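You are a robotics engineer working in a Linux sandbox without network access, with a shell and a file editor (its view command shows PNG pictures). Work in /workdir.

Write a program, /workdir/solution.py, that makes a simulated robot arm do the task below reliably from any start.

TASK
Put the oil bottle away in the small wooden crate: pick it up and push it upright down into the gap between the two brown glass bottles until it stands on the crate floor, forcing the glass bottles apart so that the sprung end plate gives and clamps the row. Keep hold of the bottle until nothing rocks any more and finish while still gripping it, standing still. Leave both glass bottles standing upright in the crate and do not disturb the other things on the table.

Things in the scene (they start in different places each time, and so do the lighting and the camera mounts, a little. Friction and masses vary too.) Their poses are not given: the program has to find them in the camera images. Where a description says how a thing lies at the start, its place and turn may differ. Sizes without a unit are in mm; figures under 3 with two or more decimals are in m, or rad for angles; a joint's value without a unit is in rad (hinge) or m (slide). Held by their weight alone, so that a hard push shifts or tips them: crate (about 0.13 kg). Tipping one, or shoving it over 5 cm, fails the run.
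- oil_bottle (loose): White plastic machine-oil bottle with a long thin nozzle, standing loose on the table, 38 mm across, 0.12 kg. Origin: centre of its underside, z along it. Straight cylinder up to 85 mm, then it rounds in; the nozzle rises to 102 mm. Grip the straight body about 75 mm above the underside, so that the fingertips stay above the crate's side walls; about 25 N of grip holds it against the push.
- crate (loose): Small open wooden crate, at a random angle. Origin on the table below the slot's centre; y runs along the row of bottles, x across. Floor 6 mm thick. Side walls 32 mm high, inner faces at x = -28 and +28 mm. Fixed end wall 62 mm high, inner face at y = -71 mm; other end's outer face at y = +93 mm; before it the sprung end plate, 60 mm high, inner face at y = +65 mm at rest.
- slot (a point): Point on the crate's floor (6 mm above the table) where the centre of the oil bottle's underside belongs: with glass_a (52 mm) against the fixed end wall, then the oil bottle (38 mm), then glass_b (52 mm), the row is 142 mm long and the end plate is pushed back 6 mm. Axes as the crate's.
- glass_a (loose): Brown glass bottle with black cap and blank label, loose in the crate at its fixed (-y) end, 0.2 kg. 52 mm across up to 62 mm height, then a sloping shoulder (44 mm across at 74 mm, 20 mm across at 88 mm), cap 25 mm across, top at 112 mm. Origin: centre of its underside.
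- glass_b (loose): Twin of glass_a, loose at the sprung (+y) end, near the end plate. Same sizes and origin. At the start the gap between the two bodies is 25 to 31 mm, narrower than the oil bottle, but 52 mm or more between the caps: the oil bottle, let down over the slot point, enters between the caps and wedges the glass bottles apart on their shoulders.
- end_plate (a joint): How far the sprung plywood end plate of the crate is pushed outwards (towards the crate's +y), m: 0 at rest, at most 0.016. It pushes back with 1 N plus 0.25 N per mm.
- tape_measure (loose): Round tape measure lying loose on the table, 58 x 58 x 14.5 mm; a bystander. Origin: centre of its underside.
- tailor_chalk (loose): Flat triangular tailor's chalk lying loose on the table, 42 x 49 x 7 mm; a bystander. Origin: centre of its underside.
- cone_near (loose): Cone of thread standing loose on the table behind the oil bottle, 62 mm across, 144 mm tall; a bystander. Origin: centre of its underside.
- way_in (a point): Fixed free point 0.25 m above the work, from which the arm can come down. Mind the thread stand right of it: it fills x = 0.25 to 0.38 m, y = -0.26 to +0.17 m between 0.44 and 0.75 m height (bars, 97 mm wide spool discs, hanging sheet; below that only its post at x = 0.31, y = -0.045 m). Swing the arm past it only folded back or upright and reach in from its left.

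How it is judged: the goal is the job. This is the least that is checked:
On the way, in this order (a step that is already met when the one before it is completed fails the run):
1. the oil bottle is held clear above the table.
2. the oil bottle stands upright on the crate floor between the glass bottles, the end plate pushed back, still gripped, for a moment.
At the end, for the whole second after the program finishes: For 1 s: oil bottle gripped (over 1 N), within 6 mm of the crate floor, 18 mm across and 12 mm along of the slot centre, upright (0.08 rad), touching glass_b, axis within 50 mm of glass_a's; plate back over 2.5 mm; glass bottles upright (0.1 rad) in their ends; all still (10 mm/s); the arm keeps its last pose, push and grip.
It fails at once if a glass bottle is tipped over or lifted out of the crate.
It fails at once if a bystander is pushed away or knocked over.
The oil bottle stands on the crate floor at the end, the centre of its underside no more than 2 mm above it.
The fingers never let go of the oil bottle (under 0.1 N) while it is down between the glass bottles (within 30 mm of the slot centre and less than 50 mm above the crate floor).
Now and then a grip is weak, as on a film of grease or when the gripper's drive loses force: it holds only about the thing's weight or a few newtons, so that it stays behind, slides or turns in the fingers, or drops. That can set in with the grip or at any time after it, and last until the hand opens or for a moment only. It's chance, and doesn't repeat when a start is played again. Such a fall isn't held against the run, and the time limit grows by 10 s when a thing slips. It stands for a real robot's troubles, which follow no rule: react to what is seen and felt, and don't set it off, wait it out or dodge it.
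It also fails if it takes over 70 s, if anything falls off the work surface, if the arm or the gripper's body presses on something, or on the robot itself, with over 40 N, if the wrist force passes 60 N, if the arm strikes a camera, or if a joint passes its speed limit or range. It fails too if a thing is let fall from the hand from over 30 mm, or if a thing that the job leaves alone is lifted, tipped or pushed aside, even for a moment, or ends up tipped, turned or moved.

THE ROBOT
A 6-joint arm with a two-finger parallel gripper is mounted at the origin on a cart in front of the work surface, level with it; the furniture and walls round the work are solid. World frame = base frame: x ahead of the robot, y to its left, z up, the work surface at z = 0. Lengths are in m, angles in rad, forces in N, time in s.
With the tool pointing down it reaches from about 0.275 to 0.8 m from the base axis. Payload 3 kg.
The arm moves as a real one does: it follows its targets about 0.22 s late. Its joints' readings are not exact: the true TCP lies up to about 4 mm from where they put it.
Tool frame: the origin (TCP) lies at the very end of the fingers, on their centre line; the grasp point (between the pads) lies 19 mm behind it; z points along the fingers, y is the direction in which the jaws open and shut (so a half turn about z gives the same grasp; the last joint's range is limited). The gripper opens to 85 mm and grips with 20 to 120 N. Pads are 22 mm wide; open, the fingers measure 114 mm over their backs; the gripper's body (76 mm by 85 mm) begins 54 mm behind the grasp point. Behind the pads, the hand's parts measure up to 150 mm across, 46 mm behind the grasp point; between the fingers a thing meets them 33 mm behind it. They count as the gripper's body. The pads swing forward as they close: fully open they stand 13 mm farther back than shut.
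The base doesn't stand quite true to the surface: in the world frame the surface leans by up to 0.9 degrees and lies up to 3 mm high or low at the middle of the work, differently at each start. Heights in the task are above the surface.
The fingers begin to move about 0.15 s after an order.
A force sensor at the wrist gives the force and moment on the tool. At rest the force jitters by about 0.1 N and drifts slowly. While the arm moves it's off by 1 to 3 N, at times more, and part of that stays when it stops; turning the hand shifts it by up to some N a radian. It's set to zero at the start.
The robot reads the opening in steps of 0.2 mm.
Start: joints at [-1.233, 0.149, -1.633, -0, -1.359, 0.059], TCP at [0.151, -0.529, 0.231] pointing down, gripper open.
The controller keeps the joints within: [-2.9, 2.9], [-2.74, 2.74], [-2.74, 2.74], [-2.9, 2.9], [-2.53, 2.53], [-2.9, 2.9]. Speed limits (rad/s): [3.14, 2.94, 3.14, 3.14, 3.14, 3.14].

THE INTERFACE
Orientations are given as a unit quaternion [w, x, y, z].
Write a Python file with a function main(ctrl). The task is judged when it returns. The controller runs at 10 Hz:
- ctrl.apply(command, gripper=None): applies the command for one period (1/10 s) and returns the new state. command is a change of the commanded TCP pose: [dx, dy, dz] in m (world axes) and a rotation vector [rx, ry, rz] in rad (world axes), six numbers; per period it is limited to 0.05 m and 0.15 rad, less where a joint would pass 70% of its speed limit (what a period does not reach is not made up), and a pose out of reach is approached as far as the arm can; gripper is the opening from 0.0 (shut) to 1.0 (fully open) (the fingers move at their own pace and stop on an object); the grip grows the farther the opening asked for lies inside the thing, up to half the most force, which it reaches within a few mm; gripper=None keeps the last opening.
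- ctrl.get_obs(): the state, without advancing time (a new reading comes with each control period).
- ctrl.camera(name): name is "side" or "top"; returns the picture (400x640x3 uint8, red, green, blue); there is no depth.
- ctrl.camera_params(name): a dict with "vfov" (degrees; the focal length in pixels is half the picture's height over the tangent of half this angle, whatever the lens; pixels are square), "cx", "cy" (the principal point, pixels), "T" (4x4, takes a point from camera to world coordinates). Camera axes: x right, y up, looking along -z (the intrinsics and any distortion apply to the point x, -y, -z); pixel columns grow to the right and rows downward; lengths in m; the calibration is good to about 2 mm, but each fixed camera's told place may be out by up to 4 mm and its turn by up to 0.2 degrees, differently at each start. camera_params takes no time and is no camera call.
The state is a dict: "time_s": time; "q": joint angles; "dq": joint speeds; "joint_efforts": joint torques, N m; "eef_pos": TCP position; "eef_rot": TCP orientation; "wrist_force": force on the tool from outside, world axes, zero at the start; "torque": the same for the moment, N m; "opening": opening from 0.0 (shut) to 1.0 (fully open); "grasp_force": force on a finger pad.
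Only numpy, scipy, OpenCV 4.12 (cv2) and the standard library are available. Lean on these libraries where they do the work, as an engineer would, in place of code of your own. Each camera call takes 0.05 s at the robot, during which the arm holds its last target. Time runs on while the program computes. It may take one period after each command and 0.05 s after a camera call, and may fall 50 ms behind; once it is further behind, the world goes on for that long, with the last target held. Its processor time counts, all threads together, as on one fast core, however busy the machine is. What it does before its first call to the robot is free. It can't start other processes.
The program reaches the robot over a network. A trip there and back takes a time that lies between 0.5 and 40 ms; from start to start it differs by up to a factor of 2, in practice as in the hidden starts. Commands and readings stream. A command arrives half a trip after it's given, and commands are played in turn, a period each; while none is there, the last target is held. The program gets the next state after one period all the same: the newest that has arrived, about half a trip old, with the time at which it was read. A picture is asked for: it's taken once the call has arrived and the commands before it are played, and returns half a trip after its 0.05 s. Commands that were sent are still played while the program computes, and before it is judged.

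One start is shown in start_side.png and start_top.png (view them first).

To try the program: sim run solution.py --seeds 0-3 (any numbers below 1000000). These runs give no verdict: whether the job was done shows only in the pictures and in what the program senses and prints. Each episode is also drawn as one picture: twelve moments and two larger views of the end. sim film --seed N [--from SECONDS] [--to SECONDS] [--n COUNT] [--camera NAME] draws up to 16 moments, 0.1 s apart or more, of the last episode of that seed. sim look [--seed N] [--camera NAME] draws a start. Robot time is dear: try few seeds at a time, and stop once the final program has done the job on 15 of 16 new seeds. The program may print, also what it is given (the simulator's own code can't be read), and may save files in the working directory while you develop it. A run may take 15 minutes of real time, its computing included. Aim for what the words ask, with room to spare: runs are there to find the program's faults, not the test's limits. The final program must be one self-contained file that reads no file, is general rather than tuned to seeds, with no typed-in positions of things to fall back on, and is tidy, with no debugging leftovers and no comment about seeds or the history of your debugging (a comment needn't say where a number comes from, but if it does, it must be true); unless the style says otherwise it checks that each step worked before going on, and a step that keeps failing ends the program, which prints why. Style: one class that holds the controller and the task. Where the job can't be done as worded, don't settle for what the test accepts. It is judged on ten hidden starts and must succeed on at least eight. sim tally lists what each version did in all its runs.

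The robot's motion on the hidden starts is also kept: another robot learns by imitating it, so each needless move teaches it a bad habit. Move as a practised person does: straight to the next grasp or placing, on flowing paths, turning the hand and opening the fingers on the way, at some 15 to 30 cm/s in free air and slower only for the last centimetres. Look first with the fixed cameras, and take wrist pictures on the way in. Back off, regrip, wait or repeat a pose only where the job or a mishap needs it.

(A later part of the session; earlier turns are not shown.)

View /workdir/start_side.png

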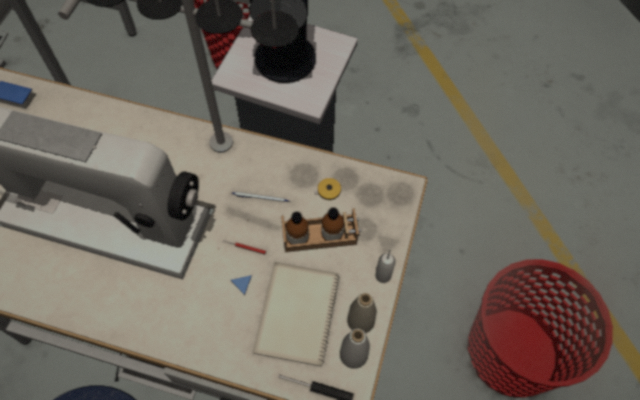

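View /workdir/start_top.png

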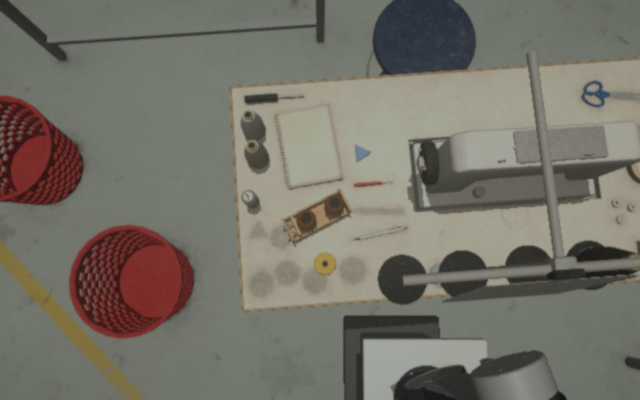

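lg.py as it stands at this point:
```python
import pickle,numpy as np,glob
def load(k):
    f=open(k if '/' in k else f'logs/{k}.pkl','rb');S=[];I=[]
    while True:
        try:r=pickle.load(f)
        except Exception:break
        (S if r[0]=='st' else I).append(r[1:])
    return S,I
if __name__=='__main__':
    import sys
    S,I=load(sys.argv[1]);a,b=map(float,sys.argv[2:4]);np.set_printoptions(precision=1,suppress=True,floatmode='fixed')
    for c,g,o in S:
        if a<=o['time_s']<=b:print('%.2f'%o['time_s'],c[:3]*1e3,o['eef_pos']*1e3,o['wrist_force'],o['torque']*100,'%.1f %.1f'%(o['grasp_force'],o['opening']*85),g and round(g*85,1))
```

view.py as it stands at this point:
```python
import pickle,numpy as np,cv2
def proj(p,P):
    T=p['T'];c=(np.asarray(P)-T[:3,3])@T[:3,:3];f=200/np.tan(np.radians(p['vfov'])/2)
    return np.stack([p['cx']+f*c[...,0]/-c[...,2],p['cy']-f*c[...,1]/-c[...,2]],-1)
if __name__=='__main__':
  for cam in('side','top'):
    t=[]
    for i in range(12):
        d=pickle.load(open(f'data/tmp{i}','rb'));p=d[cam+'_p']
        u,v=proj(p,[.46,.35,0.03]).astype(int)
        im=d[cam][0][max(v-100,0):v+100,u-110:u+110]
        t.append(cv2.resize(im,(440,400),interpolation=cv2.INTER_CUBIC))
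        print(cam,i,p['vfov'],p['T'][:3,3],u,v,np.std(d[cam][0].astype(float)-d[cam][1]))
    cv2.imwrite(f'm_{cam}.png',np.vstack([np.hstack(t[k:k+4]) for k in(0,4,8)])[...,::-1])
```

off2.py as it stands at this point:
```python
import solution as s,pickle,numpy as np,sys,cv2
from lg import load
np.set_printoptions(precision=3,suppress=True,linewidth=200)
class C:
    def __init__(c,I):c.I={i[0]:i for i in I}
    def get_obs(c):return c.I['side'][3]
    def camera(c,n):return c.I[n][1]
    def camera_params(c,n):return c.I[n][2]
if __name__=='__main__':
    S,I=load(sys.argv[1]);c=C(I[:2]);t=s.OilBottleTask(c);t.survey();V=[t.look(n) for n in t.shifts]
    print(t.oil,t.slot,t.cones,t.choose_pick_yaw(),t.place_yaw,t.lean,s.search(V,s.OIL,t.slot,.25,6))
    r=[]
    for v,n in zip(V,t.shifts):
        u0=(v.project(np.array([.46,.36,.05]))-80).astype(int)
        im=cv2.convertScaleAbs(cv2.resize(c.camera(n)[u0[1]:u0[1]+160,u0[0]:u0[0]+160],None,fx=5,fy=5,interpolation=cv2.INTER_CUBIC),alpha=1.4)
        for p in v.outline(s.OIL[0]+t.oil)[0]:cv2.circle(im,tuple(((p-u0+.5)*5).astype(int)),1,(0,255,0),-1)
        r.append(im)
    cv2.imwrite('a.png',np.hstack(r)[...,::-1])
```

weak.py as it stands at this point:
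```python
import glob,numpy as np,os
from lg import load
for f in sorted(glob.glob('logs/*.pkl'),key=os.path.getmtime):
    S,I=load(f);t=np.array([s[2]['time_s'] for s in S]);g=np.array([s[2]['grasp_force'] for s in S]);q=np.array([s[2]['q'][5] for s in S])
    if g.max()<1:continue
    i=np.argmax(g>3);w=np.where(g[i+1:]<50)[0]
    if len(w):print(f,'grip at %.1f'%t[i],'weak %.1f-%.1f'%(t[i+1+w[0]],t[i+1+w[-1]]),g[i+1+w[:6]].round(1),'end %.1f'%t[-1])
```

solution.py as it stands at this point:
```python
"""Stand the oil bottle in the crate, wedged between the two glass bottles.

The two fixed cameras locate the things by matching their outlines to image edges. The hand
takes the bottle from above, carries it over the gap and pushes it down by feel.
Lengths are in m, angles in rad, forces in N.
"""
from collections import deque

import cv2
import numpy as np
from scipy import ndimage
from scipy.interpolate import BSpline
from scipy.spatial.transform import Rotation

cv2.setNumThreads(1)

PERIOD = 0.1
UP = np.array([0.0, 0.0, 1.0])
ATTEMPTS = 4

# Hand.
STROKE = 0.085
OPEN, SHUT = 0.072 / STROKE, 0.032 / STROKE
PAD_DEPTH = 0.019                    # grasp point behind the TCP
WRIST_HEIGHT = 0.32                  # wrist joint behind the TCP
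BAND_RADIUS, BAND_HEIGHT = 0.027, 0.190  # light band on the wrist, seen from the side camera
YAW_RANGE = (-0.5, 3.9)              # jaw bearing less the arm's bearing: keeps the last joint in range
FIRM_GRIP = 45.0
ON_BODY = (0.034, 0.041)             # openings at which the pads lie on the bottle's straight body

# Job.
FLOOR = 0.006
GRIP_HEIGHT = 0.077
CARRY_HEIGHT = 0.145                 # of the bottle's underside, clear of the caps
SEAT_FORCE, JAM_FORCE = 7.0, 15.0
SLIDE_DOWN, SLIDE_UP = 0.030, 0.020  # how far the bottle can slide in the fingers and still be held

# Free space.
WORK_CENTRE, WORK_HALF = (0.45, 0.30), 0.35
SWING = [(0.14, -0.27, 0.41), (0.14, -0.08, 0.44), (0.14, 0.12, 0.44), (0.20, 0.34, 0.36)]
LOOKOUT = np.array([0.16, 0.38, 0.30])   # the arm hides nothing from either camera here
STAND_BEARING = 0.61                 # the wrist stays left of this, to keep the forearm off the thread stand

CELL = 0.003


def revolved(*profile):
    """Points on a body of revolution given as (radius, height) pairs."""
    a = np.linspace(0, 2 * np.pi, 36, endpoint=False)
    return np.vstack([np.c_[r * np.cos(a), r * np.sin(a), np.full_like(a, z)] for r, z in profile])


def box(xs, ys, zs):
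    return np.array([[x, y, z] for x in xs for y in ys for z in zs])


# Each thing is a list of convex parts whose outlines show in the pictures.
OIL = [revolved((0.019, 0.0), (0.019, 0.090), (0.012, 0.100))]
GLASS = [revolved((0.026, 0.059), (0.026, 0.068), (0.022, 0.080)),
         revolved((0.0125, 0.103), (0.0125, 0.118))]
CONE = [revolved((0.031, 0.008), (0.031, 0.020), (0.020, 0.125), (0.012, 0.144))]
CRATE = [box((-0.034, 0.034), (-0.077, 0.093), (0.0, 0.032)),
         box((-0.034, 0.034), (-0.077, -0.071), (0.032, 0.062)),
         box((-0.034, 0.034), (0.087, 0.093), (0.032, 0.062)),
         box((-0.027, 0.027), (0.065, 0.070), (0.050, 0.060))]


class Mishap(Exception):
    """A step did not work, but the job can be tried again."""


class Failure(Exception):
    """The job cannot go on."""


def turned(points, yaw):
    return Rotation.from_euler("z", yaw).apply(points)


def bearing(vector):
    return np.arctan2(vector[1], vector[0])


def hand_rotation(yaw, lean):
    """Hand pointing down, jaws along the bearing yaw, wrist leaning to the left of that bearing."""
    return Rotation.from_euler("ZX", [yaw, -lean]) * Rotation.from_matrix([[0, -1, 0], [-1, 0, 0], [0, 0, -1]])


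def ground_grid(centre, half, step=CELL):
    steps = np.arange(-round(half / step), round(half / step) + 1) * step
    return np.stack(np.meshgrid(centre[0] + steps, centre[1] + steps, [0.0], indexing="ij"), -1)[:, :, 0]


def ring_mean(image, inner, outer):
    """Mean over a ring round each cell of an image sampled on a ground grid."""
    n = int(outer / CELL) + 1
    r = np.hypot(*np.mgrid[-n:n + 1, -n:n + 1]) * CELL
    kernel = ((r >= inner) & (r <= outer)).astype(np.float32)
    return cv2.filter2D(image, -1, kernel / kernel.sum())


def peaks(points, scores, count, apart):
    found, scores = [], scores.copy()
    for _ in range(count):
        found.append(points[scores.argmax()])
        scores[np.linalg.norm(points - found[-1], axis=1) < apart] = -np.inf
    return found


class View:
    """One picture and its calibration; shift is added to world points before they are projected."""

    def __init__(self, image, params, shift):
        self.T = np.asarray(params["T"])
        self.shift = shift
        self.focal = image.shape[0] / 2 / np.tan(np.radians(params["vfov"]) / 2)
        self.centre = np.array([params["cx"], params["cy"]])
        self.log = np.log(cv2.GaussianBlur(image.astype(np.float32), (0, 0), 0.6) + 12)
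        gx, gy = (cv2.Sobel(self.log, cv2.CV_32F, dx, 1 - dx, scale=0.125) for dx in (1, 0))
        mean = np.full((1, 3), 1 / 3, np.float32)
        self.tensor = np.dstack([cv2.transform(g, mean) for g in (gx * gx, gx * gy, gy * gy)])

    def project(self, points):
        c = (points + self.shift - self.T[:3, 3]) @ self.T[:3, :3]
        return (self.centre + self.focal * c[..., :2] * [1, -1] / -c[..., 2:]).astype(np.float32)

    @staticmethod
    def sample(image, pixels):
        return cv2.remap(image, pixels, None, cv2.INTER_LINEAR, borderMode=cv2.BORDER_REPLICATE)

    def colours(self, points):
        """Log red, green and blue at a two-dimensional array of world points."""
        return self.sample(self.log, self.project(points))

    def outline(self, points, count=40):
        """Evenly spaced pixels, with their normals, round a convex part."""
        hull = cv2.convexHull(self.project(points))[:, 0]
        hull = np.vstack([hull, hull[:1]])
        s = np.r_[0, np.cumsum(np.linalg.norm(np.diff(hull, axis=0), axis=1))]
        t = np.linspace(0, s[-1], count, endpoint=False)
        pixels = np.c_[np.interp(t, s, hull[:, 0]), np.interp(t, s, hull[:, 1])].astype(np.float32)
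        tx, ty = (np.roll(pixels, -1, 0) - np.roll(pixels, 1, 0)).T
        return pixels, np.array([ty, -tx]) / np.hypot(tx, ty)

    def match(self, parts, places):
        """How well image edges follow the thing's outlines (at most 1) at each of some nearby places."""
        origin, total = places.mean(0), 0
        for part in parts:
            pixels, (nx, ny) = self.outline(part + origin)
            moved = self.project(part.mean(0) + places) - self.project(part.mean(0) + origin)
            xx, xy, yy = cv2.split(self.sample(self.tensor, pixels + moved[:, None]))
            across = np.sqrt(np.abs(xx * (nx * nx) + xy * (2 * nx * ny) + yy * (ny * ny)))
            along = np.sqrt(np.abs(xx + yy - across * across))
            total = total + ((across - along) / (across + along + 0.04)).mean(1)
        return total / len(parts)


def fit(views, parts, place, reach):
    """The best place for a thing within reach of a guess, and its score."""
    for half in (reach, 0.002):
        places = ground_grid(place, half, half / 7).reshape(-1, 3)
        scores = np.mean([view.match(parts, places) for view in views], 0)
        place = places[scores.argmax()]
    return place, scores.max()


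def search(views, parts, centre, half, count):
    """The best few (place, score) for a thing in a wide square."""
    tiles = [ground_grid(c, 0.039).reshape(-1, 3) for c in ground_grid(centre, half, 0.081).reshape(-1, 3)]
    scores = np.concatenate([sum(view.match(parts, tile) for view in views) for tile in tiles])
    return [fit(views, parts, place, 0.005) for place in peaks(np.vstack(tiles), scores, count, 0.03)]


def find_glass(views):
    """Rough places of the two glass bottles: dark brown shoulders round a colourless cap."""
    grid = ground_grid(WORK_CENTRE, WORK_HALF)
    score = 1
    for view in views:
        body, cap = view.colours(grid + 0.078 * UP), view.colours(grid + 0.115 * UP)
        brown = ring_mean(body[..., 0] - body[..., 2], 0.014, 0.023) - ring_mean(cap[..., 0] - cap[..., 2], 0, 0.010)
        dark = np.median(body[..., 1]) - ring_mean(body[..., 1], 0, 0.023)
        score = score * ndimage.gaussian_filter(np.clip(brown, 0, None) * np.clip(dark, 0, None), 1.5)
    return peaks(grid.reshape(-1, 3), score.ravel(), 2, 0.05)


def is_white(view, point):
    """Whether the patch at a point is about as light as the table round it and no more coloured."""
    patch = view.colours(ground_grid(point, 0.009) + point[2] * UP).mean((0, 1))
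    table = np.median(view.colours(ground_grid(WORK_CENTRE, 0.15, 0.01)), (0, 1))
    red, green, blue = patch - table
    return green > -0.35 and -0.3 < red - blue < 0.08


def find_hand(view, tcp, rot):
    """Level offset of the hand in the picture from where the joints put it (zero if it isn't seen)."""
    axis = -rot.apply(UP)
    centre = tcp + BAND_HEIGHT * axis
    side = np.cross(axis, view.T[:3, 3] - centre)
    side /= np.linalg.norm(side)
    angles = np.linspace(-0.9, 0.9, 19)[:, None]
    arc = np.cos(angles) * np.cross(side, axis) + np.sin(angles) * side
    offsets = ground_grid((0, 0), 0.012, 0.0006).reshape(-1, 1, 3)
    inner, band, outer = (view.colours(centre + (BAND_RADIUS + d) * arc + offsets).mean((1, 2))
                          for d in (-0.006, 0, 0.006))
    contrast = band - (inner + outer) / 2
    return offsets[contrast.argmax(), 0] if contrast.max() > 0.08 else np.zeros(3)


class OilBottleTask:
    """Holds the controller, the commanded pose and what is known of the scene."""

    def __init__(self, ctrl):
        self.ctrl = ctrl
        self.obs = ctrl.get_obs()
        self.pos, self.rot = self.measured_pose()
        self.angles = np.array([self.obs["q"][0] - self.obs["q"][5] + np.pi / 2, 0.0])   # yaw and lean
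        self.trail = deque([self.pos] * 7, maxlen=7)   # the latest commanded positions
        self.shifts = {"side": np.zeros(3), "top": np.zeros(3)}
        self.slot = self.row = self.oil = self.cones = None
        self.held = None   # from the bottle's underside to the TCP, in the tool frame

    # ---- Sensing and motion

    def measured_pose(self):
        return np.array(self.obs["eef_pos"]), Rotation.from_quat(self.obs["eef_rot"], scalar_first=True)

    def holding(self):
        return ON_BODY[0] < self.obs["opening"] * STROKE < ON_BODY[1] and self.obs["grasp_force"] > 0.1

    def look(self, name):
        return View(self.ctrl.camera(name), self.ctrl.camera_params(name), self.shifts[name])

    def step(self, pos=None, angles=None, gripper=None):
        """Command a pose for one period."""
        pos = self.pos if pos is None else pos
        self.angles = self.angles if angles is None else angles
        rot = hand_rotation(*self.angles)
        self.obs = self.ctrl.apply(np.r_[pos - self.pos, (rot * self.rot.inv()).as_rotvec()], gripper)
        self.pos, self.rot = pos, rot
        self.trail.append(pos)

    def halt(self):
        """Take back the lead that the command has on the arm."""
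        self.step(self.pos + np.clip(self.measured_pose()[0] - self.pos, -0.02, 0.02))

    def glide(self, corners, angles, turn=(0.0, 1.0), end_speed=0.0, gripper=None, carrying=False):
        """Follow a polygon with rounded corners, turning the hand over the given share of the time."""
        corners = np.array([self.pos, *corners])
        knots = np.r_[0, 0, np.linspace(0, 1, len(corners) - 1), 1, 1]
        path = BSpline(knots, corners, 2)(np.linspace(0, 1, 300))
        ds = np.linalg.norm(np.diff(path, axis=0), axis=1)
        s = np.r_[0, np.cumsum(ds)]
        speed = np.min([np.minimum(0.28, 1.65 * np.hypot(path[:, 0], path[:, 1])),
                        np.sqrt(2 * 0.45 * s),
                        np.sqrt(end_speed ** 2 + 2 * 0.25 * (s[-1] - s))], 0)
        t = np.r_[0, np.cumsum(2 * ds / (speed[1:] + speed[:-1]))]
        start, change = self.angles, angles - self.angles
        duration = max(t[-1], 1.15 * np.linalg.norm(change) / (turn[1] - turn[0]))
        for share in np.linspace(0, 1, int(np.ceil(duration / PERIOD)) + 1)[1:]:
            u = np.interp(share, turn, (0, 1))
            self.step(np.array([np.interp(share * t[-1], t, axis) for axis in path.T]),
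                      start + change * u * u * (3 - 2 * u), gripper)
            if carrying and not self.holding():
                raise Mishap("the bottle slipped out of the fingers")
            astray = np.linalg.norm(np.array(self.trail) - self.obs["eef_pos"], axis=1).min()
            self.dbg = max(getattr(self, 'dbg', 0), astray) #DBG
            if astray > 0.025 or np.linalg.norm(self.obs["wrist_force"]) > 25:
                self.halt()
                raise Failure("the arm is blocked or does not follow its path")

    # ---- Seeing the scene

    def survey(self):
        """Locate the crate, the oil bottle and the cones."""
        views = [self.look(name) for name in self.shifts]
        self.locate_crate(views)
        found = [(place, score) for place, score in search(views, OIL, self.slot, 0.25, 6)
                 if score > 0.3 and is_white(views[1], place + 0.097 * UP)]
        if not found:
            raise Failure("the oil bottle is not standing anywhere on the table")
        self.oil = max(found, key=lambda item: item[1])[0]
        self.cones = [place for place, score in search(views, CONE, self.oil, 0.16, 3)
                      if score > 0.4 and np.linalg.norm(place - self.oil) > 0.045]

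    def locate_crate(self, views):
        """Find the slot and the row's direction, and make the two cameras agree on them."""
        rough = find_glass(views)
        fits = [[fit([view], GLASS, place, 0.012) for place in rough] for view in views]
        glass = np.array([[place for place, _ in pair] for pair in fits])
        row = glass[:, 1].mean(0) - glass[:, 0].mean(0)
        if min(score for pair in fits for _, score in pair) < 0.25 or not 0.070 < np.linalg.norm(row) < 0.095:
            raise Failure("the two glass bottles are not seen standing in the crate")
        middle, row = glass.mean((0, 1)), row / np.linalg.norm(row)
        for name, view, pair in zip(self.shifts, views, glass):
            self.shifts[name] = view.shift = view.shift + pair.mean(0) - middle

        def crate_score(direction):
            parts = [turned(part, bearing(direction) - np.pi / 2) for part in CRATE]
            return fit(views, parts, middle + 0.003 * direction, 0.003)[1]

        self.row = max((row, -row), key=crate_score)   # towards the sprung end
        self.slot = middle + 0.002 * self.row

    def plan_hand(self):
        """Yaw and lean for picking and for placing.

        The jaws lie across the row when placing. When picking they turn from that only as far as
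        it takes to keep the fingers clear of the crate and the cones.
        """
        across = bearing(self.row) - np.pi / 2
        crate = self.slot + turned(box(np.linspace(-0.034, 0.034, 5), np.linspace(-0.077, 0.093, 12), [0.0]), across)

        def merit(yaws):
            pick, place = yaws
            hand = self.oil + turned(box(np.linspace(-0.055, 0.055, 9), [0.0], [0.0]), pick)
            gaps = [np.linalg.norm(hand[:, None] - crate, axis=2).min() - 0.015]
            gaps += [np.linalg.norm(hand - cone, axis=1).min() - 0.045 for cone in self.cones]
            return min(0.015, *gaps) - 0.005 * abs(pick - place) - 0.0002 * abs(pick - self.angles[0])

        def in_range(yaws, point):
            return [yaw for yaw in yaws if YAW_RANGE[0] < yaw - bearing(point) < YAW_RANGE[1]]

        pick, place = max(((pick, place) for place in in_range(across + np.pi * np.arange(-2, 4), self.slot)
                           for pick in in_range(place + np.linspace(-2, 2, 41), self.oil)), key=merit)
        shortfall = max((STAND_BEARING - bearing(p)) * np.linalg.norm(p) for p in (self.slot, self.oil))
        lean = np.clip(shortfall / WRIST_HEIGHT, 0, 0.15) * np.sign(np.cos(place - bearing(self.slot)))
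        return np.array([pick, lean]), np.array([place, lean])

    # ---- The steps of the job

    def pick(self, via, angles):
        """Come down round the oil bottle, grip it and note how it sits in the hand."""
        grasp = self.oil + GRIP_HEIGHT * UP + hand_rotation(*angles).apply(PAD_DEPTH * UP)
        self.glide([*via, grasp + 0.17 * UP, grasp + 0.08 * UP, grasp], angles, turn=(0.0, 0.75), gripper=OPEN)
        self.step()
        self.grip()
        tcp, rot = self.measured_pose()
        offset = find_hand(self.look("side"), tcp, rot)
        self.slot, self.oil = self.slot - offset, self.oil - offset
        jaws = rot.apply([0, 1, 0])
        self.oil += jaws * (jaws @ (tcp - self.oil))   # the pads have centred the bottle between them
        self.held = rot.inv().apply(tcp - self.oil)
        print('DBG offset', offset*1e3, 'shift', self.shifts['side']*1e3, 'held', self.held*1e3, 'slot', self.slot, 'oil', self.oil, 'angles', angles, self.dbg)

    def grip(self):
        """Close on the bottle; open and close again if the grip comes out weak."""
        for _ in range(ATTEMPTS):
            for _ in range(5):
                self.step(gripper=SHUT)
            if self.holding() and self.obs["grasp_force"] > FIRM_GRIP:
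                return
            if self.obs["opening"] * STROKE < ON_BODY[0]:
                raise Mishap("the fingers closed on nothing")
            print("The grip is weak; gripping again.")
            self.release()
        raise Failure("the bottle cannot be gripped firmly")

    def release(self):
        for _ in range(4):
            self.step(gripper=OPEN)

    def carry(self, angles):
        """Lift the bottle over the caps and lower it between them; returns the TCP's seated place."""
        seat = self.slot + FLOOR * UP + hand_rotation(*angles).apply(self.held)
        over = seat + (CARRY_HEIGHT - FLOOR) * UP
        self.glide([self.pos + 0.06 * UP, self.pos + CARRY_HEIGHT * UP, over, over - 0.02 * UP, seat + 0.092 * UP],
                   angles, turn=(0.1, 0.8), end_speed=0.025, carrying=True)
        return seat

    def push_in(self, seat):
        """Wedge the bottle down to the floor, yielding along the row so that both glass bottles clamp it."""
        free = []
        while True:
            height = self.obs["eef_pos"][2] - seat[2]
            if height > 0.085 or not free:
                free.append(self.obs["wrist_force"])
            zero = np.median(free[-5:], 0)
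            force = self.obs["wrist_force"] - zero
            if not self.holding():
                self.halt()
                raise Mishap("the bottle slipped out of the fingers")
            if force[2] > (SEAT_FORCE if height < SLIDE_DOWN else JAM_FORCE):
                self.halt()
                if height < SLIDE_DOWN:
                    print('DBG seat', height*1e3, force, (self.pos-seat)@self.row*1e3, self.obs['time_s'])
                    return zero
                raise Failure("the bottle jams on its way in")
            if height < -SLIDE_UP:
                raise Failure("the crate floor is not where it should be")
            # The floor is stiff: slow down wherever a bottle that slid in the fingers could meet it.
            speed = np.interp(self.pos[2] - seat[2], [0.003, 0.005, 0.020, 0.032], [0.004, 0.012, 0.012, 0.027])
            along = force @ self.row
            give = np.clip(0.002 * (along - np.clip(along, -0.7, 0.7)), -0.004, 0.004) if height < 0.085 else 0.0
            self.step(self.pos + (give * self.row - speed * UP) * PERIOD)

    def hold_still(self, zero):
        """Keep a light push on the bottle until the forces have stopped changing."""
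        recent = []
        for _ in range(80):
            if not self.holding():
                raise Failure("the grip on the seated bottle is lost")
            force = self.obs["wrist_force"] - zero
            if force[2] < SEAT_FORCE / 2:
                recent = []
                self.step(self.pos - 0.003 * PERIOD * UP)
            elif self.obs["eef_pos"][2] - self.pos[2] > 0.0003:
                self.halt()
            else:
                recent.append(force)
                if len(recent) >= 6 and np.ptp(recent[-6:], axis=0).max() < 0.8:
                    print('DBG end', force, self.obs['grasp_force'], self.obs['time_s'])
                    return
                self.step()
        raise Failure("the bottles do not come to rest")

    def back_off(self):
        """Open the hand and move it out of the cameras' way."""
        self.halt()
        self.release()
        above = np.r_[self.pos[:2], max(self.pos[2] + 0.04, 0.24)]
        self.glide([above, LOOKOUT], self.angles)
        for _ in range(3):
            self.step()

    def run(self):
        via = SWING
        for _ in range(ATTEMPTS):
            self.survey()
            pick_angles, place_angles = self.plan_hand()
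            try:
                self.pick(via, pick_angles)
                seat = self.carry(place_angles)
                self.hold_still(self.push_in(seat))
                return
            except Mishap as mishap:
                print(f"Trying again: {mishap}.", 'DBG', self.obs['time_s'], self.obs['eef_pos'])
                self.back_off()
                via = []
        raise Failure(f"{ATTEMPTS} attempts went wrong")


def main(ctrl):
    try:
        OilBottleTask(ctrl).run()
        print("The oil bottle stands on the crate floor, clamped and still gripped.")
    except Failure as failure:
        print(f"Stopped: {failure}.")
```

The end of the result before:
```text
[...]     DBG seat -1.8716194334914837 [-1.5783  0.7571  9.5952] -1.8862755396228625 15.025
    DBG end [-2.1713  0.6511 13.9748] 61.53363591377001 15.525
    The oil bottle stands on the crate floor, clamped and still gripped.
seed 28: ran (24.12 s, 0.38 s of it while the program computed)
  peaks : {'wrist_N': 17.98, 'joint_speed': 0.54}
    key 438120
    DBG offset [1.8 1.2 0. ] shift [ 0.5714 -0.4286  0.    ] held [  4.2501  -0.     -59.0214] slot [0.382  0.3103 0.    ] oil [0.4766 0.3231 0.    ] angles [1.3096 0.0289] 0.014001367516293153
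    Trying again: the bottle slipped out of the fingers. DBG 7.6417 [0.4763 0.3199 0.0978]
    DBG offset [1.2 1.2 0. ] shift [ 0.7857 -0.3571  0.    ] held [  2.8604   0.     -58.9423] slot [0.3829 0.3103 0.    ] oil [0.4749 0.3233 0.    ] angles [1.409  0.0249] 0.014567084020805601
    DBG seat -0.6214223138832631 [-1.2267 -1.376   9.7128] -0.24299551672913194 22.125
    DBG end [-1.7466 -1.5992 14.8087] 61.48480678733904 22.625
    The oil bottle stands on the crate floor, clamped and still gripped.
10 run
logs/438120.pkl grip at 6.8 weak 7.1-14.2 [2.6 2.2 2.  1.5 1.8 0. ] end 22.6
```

```bash
cd /workdir; python3 lg.py 438120 6.5 9; ls pics | tail -3
```

```bash
cd /workdir; cat > ends.py <<'E'
import sys,cv2,numpy as np,solution as s
from lg import load
from view import proj
from off2 import C
np.set_printoptions(precision=1,suppress=True,linewidth=200)
T=[]
for k in sys.argv[1:]:
    S,I=load(k);t=s.OilBottleTask(C(I[:2]));t.survey()
    a=s.View(I[0][1],I[0][2],t.shifts['side']);b=s.View(I[-2][1],I[-2][2],t.shifts['side']);yaw=s.bearing(t.row)-np.pi/2
    f=lambda v,d:(lambda r:(s.turned(r[0]-t.slot,-yaw)[:2]*1e3,round(float(r[1]),2)))(s.fit([v],s.GLASS,t.slot+d*t.row,.008))
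    print(k,'a',f(a,-.042)[0],'->',*f(b,-.045),' b',f(a,.038)[0],'->',*f(b,.045))
    u,v=a.project(t.slot+[0,0,.06]).astype(int)
    im=cv2.convertScaleAbs(cv2.resize(I[-2][1][v-45:v+45,u-50:u+50],None,fx=4,fy=4,interpolation=cv2.INTER_CUBIC),alpha=1.7);cv2.putText(im,k,(5,20),0,.7,(0,0,255),2);T.append(im)
while len(T)%4:T.append(T[0]*0)
cv2.imwrite('a.png',np.vstack([np.hstack(T[i:i+4]) for i in range(0,len(T),4)])[...,::-1])
E
python3 ends.py $(grep key runs.txt | awk '{print $2}') 297813 426214 839725 962246 611618 649500
```

View /workdir/a.png

```text
6.55 [0.0 0.0 0.0] [478.6 322.4  59.7] [0.0 0.2 0.3] [-0.7  0.5 -1.4] 0.0 71.4 32.0
6.65 [0.0 0.0 0.0] [478.6 322.4  59.2] [0.2 0.0 0.3] [-0.5  1.4 -0.2] 0.0 58.0 32.0
6.75 [0.0 0.0 0.0] [478.6 322.4  59.0] [-0.5 -2.3  2.9] [-50.9  15.1   0.6] 1.2 42.9 32.0
6.85 [0.0 0.0 0.0] [478.9 322.5  59.1] [-1.2  0.3 16.1] [11.9 21.7 -1.0] 61.3 36.0 32.0
7.04 [0.0 0.0 2.1] [478.8 322.4  58.9] [0.1 0.1 0.5] [-4.0  4.9  1.8] 60.5 36.0 None
7.14 [-0.0 -0.0  6.1] [478.8 322.3  58.9] [0.1 0.0 0.1] [-3.6  1.1  0.7] 2.6 37.2 None
7.24 [ 0.0  0.0 10.3] [478.8 322.3  58.9] [0.1 0.1 0.2] [-2.9  2.5  0.8] 2.2 37.2 None
7.34 [-0.0 -0.0 14.4] [477.0 320.9  59.8] [-0.2  1.3 -0.5] [ 7.7 -1.2  0.2] 2.0 37.2 None
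7.44 [ 0.0  0.0 18.5] [474.7 319.0  66.9] [ 0.1  0.5 -1.5] [1.6 3.8 1.1] 1.5 37.2 None
7.54 [-0.0 -0.0 22.7] [475.7 319.6  81.0] [-0.7 -0.1 -0.3] [-0.7  3.2 -0.0] 1.8 37.2 None
7.64 [-0.0  0.0 26.3] [476.3 319.9  97.8] [-0.7  0.1  0.2] [ 1.8  0.1 -0.2] 0.0 32.1 None
7.74 [ -2.2  -2.7 -20.0] [476.6 320.0 118.0] [ 0.4 -0.6  1.0] [ 0.8 -0.0  1.1] 0.0 32.1 None
7.84 [0.0 0.0 0.0] [477.3 320.3 134.8] [0.4 0.6 1.5] [ 0.1 -0.5  0.9] 0.0 32.1 72.0
7.94 [0.0 0.0 0.0] [477.6 320.3 138.2] [-0.4 -0.2  0.5] [-0.9  1.6 -0.1] 0.0 32.6 72.0
8.04 [0.0 0.0 0.0] [477.9 320.1 138.6] [-0.4 -0.4  0.2] [ 0.5  0.5 -0.3] 0.0 46.4 72.0
8.14 [0.0 0.0 0.0] [478.0 320.1 139.1] [-0.4  0.2 -0.2] [ 1.4  0.8 -0.6] 0.0 61.2 72.0
8.24 [-0.0  0.0  2.1] [478.1 320.1 139.7] [0.2 0.5 0.1] [ 0.5 -1.5 -0.1] 0.0 71.8 None
8.34 [-0.5  0.1  6.3] [477.2 319.3 139.6] [-0.2  0.4 -0.2] [-0.5  1.4 -0.6] 0.0 72.0 None
8.44 [-2.2  0.4 10.3] [476.5 318.8 140.9] [ 0.7 -0.2 -0.3] [0.8 0.4 0.5] 0.0 72.0 None
8.54 [-5.8  1.1 13.6] [474.7 317.3 144.3] [ 0.1 -0.6 -0.5] [2.0 1.6 0.3] 0.0 72.0 None
8.64 [-10.8   2.1  15.5] [472.0 315.7 151.2] [-0.2 -0.8 -0.7] [-1.7  0.5 -0.6] 0.0 72.0 None
8.74 [-16.5   3.1  16.0] [468.0 317.5 163.9] [ 0.0 -0.6  0.1] [ 0.4 -2.0 -0.3] 0.0 72.0 None
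8.84 [-21.6   4.1  15.3] [460.0 321.2 180.0] [ 0.1  0.1 -1.5] [-0.6  0.3  0.4] 0.0 72.0 None
8.94 [-23.4   4.4  13.0] [448.7 326.8 199.0] [-0.1  0.3  1.3] [ 2.2 -2.3  0.9] 0.0 72.0 None
film_39_28.png
look_1.png
part_0_17.png
```

```text
753425 a [  0.2 -41.8] -> [ -0.2 -43.8] 0.54  b [-0.2 37.8] -> [ 1.9 43.7] 0.34
047691 a [ -0.4 -42. ] -> [ -0.6 -42.6] 0.54  b [ 0.2 38.2] -> [ 3.2 45.7] 0.37
747346 a [  0.1 -41.7] -> [  2.6 -45.4] 0.53  b [-0.1 37.7] -> [ 0.2 44. ] 0.5
579079 a [  0.  -41.2] -> [ -3.3 -41.8] 0.45  b [-0.  37.2] -> [-5.3 47.1] 0.13
284041 a [  0.1 -41.7] -> [ -1.6 -43.7] 0.52  b [-0.1 37.7] -> [ 0.3 45.8] 0.49
994429 a [  0.3 -42.6] -> [  0.1 -45.8] 0.53  b [-0.  38.4] -> [ 2.3 42. ] 0.3
068956 a [ -0.2 -42.2] -> [ -0.7 -43.5] 0.52  b [-0.1 38.4] -> [ 4.4 46.5] 0.38
395738 a [ -0.3 -40.8] -> [  0.3 -42.2] 0.53  b [ 0.1 37. ] -> [-0.3 44. ] 0.19
409489 a [ -0.3 -42.5] -> [ -3.  -45.4] 0.55  b [ 0.4 38.1] -> [-1.3 43.5] 0.28
438120 a [  0.4 -42.7] -> [  1.1 -42.4] 0.52  b [ 0.3 38.8] -> [-0.9 46.8] 0.5
297813 a [ -0.1 -42.9] -> [ -1.2 -44.8] 0.53  b [ 0.1 38.9] -> [ 0.1 43.7] 0.47
426214 a [  0.1 -42.4] -> [  0.1 -46. ] 0.55  b [ 0.6 38. ] -> [-0.8 42.8] 0.41
839725 a [ -0.1 -41.4] -> [ -3.1 -45. ] 0.48  b [ 0.2 37.1] -> [-3.2 39.9] 0.15
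962246 a [  0.3 -43. ] -> [ -0.6 -44.2] 0.54  b [-0.3 39. ] -> [-2.5 44.7] 0.42
611618 a [  0.2 -43.2] -> [ -3.3 -45.2] 0.56  b [-0.3 39.6] -> [-0.7 44.1] 0.4
649500 a [  0.2 -42.4] -> [ -0.6 -44.2] 0.5  b [ 0.1 38.3] -> [-1.4 43.7] 0.52
```

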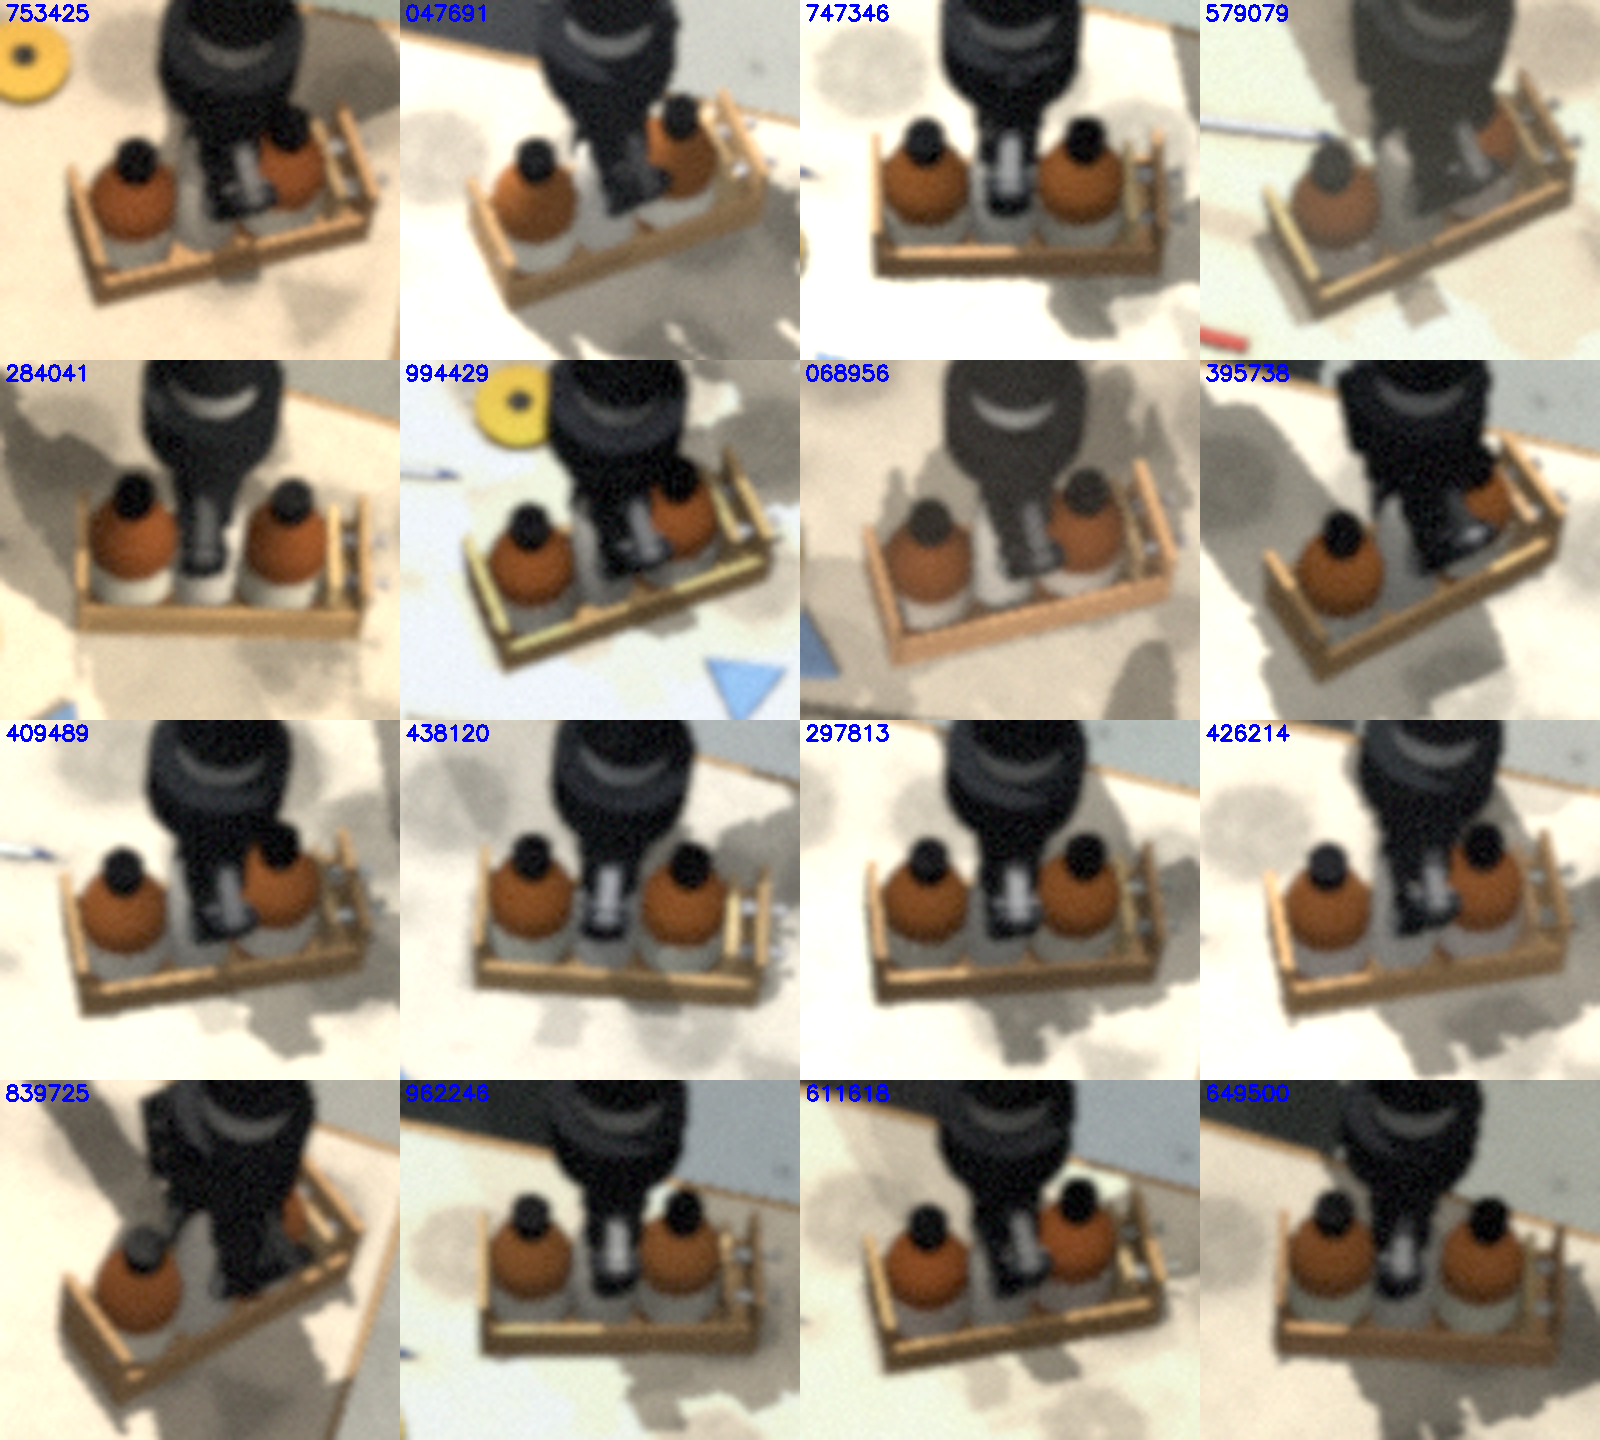

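```bash
cd /workdir; python3 - <<'E'
s=open('solution.py').read()
def rep(a,b):
    global s
    assert s.count(a)==1,a
    s=s.replace(a,b)
def between(a,b,new):
    global s
    i=s.index(a);j=s.index(b,i);s=s[:i]+new+s[j:]
rep("ATTEMPTS = 4","ATTEMPTS = 5")
rep("SLIDE_DOWN, SLIDE_UP = 0.030, 0.020","SLIDE_DOWN, SLIDE_UP = 0.022, 0.020")
rep("class Failure(",'''class WeakGrip(Mishap):
    """The grip gave way while the bottle was still at its place on the table."""


class Failure(''')
rep("""        self.held = None   # from the bottle's underside to the TCP, in the tool frame
""","""        self.pick_angles = self.place_angles = self.grasp = None
        self.offset = np.zeros(3)   # of places as the cameras see them from places as the arm knows them
        self.held = None            # from the bottle's underside to the TCP, in the tool frame
""")
rep(""" < ON_BODY[1] and self.obs["grasp_force"] > 0.1
""",""" < ON_BODY[1]

    def watch_grip(self):
        if not self.holding():
            raise Mishap("the bottle slipped out of the fingers")
        if self.obs["grasp_force"] < FIRM_GRIP and self.obs["eef_pos"][2] < self.grasp[2] + 0.04:
            raise WeakGrip("the grip is weak")
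""")
rep("gripper=None, carrying=False):","gripper=None, watch=None):")
rep("""            if carrying and not self.holding():
                raise Mishap("the bottle slipped out of the fingers")
""","""            if watch:
                watch()
""")
rep("            self.dbg = max(getattr(self, 'dbg', 0), astray) #DBG\n","")
rep("score > 0.4 and","score > 0.38 and")
rep("""        self.step(self.pos + np.clip(self.measured_pose()[0] - self.pos, -0.02, 0.02))""","""        self.step(self.pos + np.clip(self.obs["eef_pos"] - self.pos, -0.025, 0.025))""")
between("    def pick(self","def main(",'''    def reach(self, via):
        """Look at the scene, then bring the open fingers down round the oil bottle."""
        self.survey()
        self.pick_angles, self.place_angles = self.plan_hand()
        self.grasp = self.oil - self.offset + GRIP_HEIGHT * UP + hand_rotation(*self.pick_angles).apply(PAD_DEPTH * UP)
        self.glide([*via, self.grasp + 0.17 * UP, self.grasp + 0.08 * UP, self.grasp], self.pick_angles,
                   turn=(0.0, 0.75), gripper=OPEN)
        self.step()

    def grip(self):
        """Close on the bottle and work out, from a picture of the hand, how it sits between the pads."""
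        for _ in range(9):
            self.step(gripper=SHUT)
            if self.obs["grasp_force"] > FIRM_GRIP:
                break
        if not self.holding():
            raise Mishap("the fingers did not close on the bottle's body")
        self.watch_grip()
        tcp, rot = self.measured_pose()
        self.offset = find_hand(self.look("side"), tcp, rot)
        self.held = rot.inv().apply(tcp - (self.oil - self.offset))
        self.held[1] = 0.0   # the pads centre the bottle between them
        print('DBG offset', self.offset*1e3, 'held', self.held*1e3, 'slot', self.slot, 'oil', self.oil, self.pick_angles, self.place_angles)

    def carry(self):
        """Lift the bottle over the caps and lower it between them; returns the TCP's seated place."""
        seat = self.slot - self.offset + FLOOR * UP + hand_rotation(*self.place_angles).apply(self.held)
        over = seat + (CARRY_HEIGHT - FLOOR) * UP
        self.glide([self.pos + 0.06 * UP, self.pos + CARRY_HEIGHT * UP, over, over - 0.02 * UP, seat + 0.092 * UP],
                   self.place_angles, turn=(0.2, 0.9), end_speed=0.025, watch=self.watch_grip)
        return seat

    def push_in(self, seat):
        """Wedge the bottle down to the floor, yielding along the row so that both glass bottles clamp it.

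        Returns the wrist force with the bottle hanging free.
        """
        free = [self.obs["wrist_force"]]
        while self.holding():
            height = self.obs["eef_pos"][2] - seat[2]
            wedging = height < 0.085
            if not wedging:
                free.append(self.obs["wrist_force"])
            zero = np.median(free[-5:], 0)
            force = self.obs["wrist_force"] - zero
            if force[2] > SEAT_FORCE and height < SLIDE_DOWN:
                self.halt()
                print('DBG seat', height*1e3, force, (self.pos-seat)@self.row*1e3, self.obs['time_s'])
                return zero
            if force[2] > JAM_FORCE:
                raise Mishap("the bottle jams on its way in")
            if height < -SLIDE_UP:
                raise Failure("the crate floor is not where it should be")
            along = force @ self.row
            give = wedging * np.clip(0.002 * (along - np.clip(along, -0.7, 0.7)), -0.004, 0.004)
            self.step(self.pos + (give * self.row - landing_speed(self.pos[2] - seat[2]) * UP) * PERIOD)
        raise Mishap("the bottle slipped out of the fingers")

    def hold_still(self, zero):
        """Keep a light push on the bottle until the forces have stopped changing."""
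        recent = deque(maxlen=6)
        for _ in range(80):
            if not self.holding():
                raise Failure("the grip on the seated bottle is lost")
            force = self.obs["wrist_force"] - zero
            recent.append(force)
            if force[2] < SEAT_FORCE / 2:
                recent.clear()
                self.step(self.pos - landing_speed(0.0) * PERIOD * UP)
            elif self.obs["eef_pos"][2] - self.pos[2] > 0.0003:
                self.halt()
            elif len(recent) == recent.maxlen and np.ptp(recent, axis=0).max() < 0.8 and self.obs["grasp_force"] > 1:
                print('DBG end', force, self.obs['grasp_force'], self.obs['time_s'])
                return
            else:
                self.step()
        raise Failure("the seated bottle does not come to rest in a proper grip")

    # ---- Recovery

    def set_down(self):
        """Stand the bottle back where it was picked up, feeling for the table."""
        if np.linalg.norm((self.pos - self.grasp)[:2]) > 0.02:
            level = self.grasp[2] + CARRY_HEIGHT
            self.glide([np.r_[self.pos[:2], level - 0.02], np.r_[self.pos[:2], level], self.grasp + CARRY_HEIGHT * UP,
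                        self.grasp + 0.07 * UP, self.grasp + 0.035 * UP], self.pick_angles, (0.2, 0.7), end_speed=0.025)
        while self.pos[2] > self.grasp[2] and self.obs["wrist_force"][2] < SEAT_FORCE / 2:
            lower = self.pos[2] - landing_speed(self.pos[2] - self.grasp[2]) * PERIOD
            self.step(np.r_[self.grasp[:2], lower], self.pick_angles)

    def recover(self, mishap):
        """Get the open fingers round the standing bottle again."""
        self.halt()
        if self.holding():
            self.set_down()
        in_place = isinstance(mishap, WeakGrip) and self.holding()
        for _ in range(4):
            self.step(gripper=OPEN)
        if in_place:
            if self.pos[2] > self.grasp[2] + 0.001:
                self.glide([(self.pos + self.grasp) / 2, self.grasp], self.pick_angles)
        else:
            self.glide([np.r_[self.pos[:2], max(self.pos[2] + 0.04, 0.26)], LOOKOUT], self.angles)
            self.step()
            self.reach([])

    def run(self):
        self.reach(SWING)
        for attempt in range(1, ATTEMPTS + 1):
            try:
                self.grip()
                seat = self.carry()
                zero = self.push_in(seat)
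                self.hold_still(zero)
                return
            except Mishap as mishap:
                if attempt == ATTEMPTS:
                    raise Failure(f"{mishap}, at the last of {ATTEMPTS} attempts") from mishap
                print(f"Trying again: {mishap}.", 'DBG', self.obs['time_s'], self.obs['eef_pos'])
                self.recover(mishap)


''')
rep("def ground_grid(",'''def landing_speed(height):
    """Speed of descent at a height above a stiff floor; low wherever a bottle that slid could meet it."""
    return np.interp(height, [0.003, 0.005, 0.020, 0.032], [0.004, 0.012, 0.012, 0.027])


def ground_grid(''')
open('solution.py','w').write(s)
E
cat > clr2.py <<'E'
import glob,numpy as np,os,sys
from lg import load
from scipy.spatial.transform import Rotation as R
a=np.linspace(0,6.28,60);disc=np.array([.301,.124,.459])+np.c_[.0485*np.cos(a),.0485*np.sin(a),0*a]
lo,hi=np.array([.25,-.26,.44]),np.array([.38,.17,.75]);bd=lambda P:np.linalg.norm(np.maximum(0,np.maximum(lo-P,P-hi)),axis=-1).min()
for f in sorted(glob.glob('logs/*.pkl'),key=os.path.getmtime):
    S,I=load(f);m=[9,9,9];q6=[]
    for _,_,o in S:
        q=o['q'];e=np.array([np.cos(q[0]),np.sin(q[0]),0]);n=np.array([-e[1],e[0],0]);Z=np.array([0,0,1]);q6.append(q[5])
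        E=.0181*n+.283*Z+.3768*(np.sin(q[1])*e+np.cos(q[1])*Z);dr=np.sin(q[1]-q[2])*e+np.cos(q[1]-q[2])*Z
        F=E+np.linspace(.29,.45,30)[:,None]*dr;m[0]=min(m[0],np.linalg.norm(F[:,None]-disc,axis=2).min()-.042)
        r=R.from_quat(o['eef_rot'],scalar_first=True);H=o['eef_pos']+r.apply(np.c_[np.zeros((9,2)),-np.linspace(0,.32,9)])
        m[1]=min(m[1],bd(H)-.05,bd(o['eef_pos']+r.apply([[0,.075,-.065],[0,-.075,-.065]])))
        m[2]=min(m[2],bd(E+.5043*dr+np.linspace(-.06,.09,8)[:,None]*n)-.045)
    print(f,'forearm-disc, hand-box, wrist-box mm',(np.array(m)*1e3).round(),'q6 %.2f %.2f'%(min(q6),max(q6)))
E
python3 clr2.py | tail -11
cat > fault.py <<'E'

# development only: imitate troubles to exercise the recovery branches
_m2=main
def main(ctrl):
    key='%06d'%(ctrl.camera_params('side')['T'][0,3]*1e9%1e6)
    mode={'047691':'early','747346':'push','579079':'push','284041':'jam','994429':'slide'}[key];print('mode',mode)
    st=dict(n=0,on=False,done=False,g=.0371,k=0)
    if mode=='jam':
        c0=OilBottleTask.carry
        def carry(self):
            if not st['done']:self.slot=self.slot+.013*np.cross(self.row,UP);st['done']=True
            return c0(self)
        OilBottleTask.carry=carry
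    class F:
        get_obs=staticmethod(ctrl.get_obs);camera=staticmethod(ctrl.camera);camera_params=staticmethod(ctrl.camera_params)
        def apply(s,c,g=None):
            o=ctrl.get_obs()
            if o['grasp_force']>50:st['n']+=1
            if not st['done'] and ((mode=='early' and st['n']==3) or (mode=='push' and st['n']>25 and o['eef_pos'][2]<.15) or (mode=='slide' and st['n']==12)):st['on']=st['done']=True
            if g==OPEN:st['on']=False
            if st['on']:
                st['k']+=1
                if st['k']>3 and st['k']%3==0:st['g']+=np.clip(.00004*(o['grasp_force']-(2.5 if mode!='slide' else 1.)),-.0001,.0002)
                g=st['g']/STROKE
                if mode=='slide' and st['k']>8:g=SHUT
            return ctrl.apply(c,g)
    _m2(F())
E
cat solution.py wrap.py fault.py > devf.py; sim run devf.py --seeds 20-24 | grep -v printed
```

```text
logs/649500.pkl forearm-disc, hand-box, wrist-box mm [ 66.  41. -45.] q6 -0.01 2.05
logs/753425.pkl forearm-disc, hand-box, wrist-box mm [ 71.  41. -45.] q6 0.02 1.78
logs/047691.pkl forearm-disc, hand-box, wrist-box mm [ 58.  42. -45.] q6 -0.04 1.67
logs/747346.pkl forearm-disc, hand-box, wrist-box mm [ 38.  20. -45.] q6 -1.22 0.15
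logs/579079.pkl forearm-disc, hand-box, wrist-box mm [ 16.  46. -45.] q6 -0.11 1.48
logs/284041.pkl forearm-disc, hand-box, wrist-box mm [ 42.  39. -45.] q6 0.06 1.92
logs/994429.pkl forearm-disc, hand-box, wrist-box mm [ 29.  37. -45.] q6 0.06 2.02
logs/068956.pkl forearm-disc, hand-box, wrist-box mm [ 47.  31. -45.] q6 -1.46 0.43
logs/395738.pkl forearm-disc, hand-box, wrist-box mm [ 56.  42. -45.] q6 -0.10 1.49
logs/409489.pkl forearm-disc, hand-box, wrist-box mm [ 27.  36. -45.] q6 0.06 2.11
logs/438120.pkl forearm-disc, hand-box, wrist-box mm [ 41.  42. -45.] q6 0.04 2.04
seed 20: ran (18.77 s, 0.18 s of it while the program computed)
  peaks (forces smoothed over 0.04 s; joint_speed as a share of its limit): {'wrist_N': 20.52, 'joint_speed': 0.53}
    mode early
    key 047691
    DBG offset [ 1.8 -5.4  0. ] held [  1.3866   0.     -59.1967] slot [0.3427 0.2981 0.    ] oil [0.4094 0.369  0.    ] [1.7056 0.    ] [0.7056 0.    ]
    Trying again: the grip is weak. DBG 7.1083 [0.4084 0.3679 0.0601]
    DBG offset [ 1.8 -5.4  0. ] held [  1.6518   0.     -58.9221] slot [0.3427 0.2981 0.    ] oil [0.4094 0.369  0.    ] [1.7056 0.    ] [0.7056 0.    ]
    DBG seat -0.0025912212817530422 [ 1.6287 -3.1571  9.152 ] -0.17867056544810617 16.7833
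    DBG end [ 0.9543 -4.5463 14.7545] 61.539874450536445 17.2833
    The oil bottle stands on the crate floor, clamped and still gripped.
seed 21: ran (16.8 s, 0.19 s of it while the program computed)
  peaks (forces smoothed over 0.04 s; joint_speed as a share of its limit): {'wrist_N': 19.13, 'joint_speed': 0.52}
    mode push
    key 747346
    DBG offset [ 0.6 -0.6  0. ] held [ -0.4221   0.     -59.1878] slot [0.4017 0.303  0.    ] oil [0.4676 0.4229 0.    ] [ 2.9962 -0.    ] [ 3.4962 -0.    ]
    DBG seat 1.1501315887280512 [-3.112   2.0877  8.612 ] -0.3931473090031127 14.325
    DBG end [-1.6224  0.3974  6.7826] 2.5733920498350926 15.325
    The oil bottle stands on the crate floor, clamped and still gripped.
seed 22: ran (18.78 s, 0.18 s of it while the program computed)
  peaks (forces smoothed over 0.04 s; joint_speed as a share of its limit): {'wrist_N': 12.95, 'joint_speed': 0.62}
    mode push
    key 579079
    DBG offset [-1.2 -3.   0. ] held [  9.8248   0.     -58.5479] slot [0.4469 0.239  0.    ] oil [0.4799 0.324  0.    ] [2.0434 0.15  ] [0.8434 0.15  ]
    DBG seat -9.210794382357502 [1.5941 2.2204 7.2185] -1.6765265185574505 16.8167
    DBG end [1.6854 2.2705 6.5681] 2.5448584510058936 17.3167
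    The oil bottle stands on the crate floor, clamped and still gripped.
seed 23: ran (13.3 s, 0.17 s of it while the program computed)
  peaks (forces smoothed over 0.04 s; joint_speed as a share of its limit): {'wrist_N': 36.08, 'joint_speed': 0.52}
    mode jam
    key 284041
    DBG offset [ 1.2 -3.6  0. ] held [  3.7564   0.     -59.1168] slot [0.3857 0.3012 0.    ] oil [0.4828 0.3594 0.    ] [0.8872 0.    ] [0.3872 0.    ]
    Trying again: the bottle jams on its way in. DBG 11.5167 [0.398  0.3057 0.0907]
    Stopped: the arm is blocked or does not follow its path.
seed 24: ran (17.2 s, 0.18 s of it while the program computed)
  peaks (forces smoothed over 0.04 s; joint_speed as a share of its limit): {'wrist_N': 15.24, 'joint_speed': 0.55}
    mode slide
    key 994429
    DBG offset [ 0.6 -1.2  0. ] held [  5.854    0.     -58.9193] slot [0.4446 0.2902 0.    ] oil [0.4778 0.4557 0.    ] [0.6965 0.0526] [0.6965 0.0526]
    DBG seat -2.3660215097121853 [-1.3247 -0.6006  8.6088] -1.5170203707555177 15.2167
    DBG end [-1.8398 -0.7719 13.0823] 62.630873050075024 15.7167
    The oil bottle stands on the crate floor, clamped and still gripped.
seed 20 drawn, picture: /workdir/pics/film_44_20.png
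seed 21 drawn, picture: /workdir/pics/film_44_21.png
seed 22 drawn, picture: /workdir/pics/film_44_22.png
seed 23 drawn, picture: /workdir/pics/film_44_23.png
seed 24 drawn, picture: /workdir/pics/film_44_24.png
5 run
```

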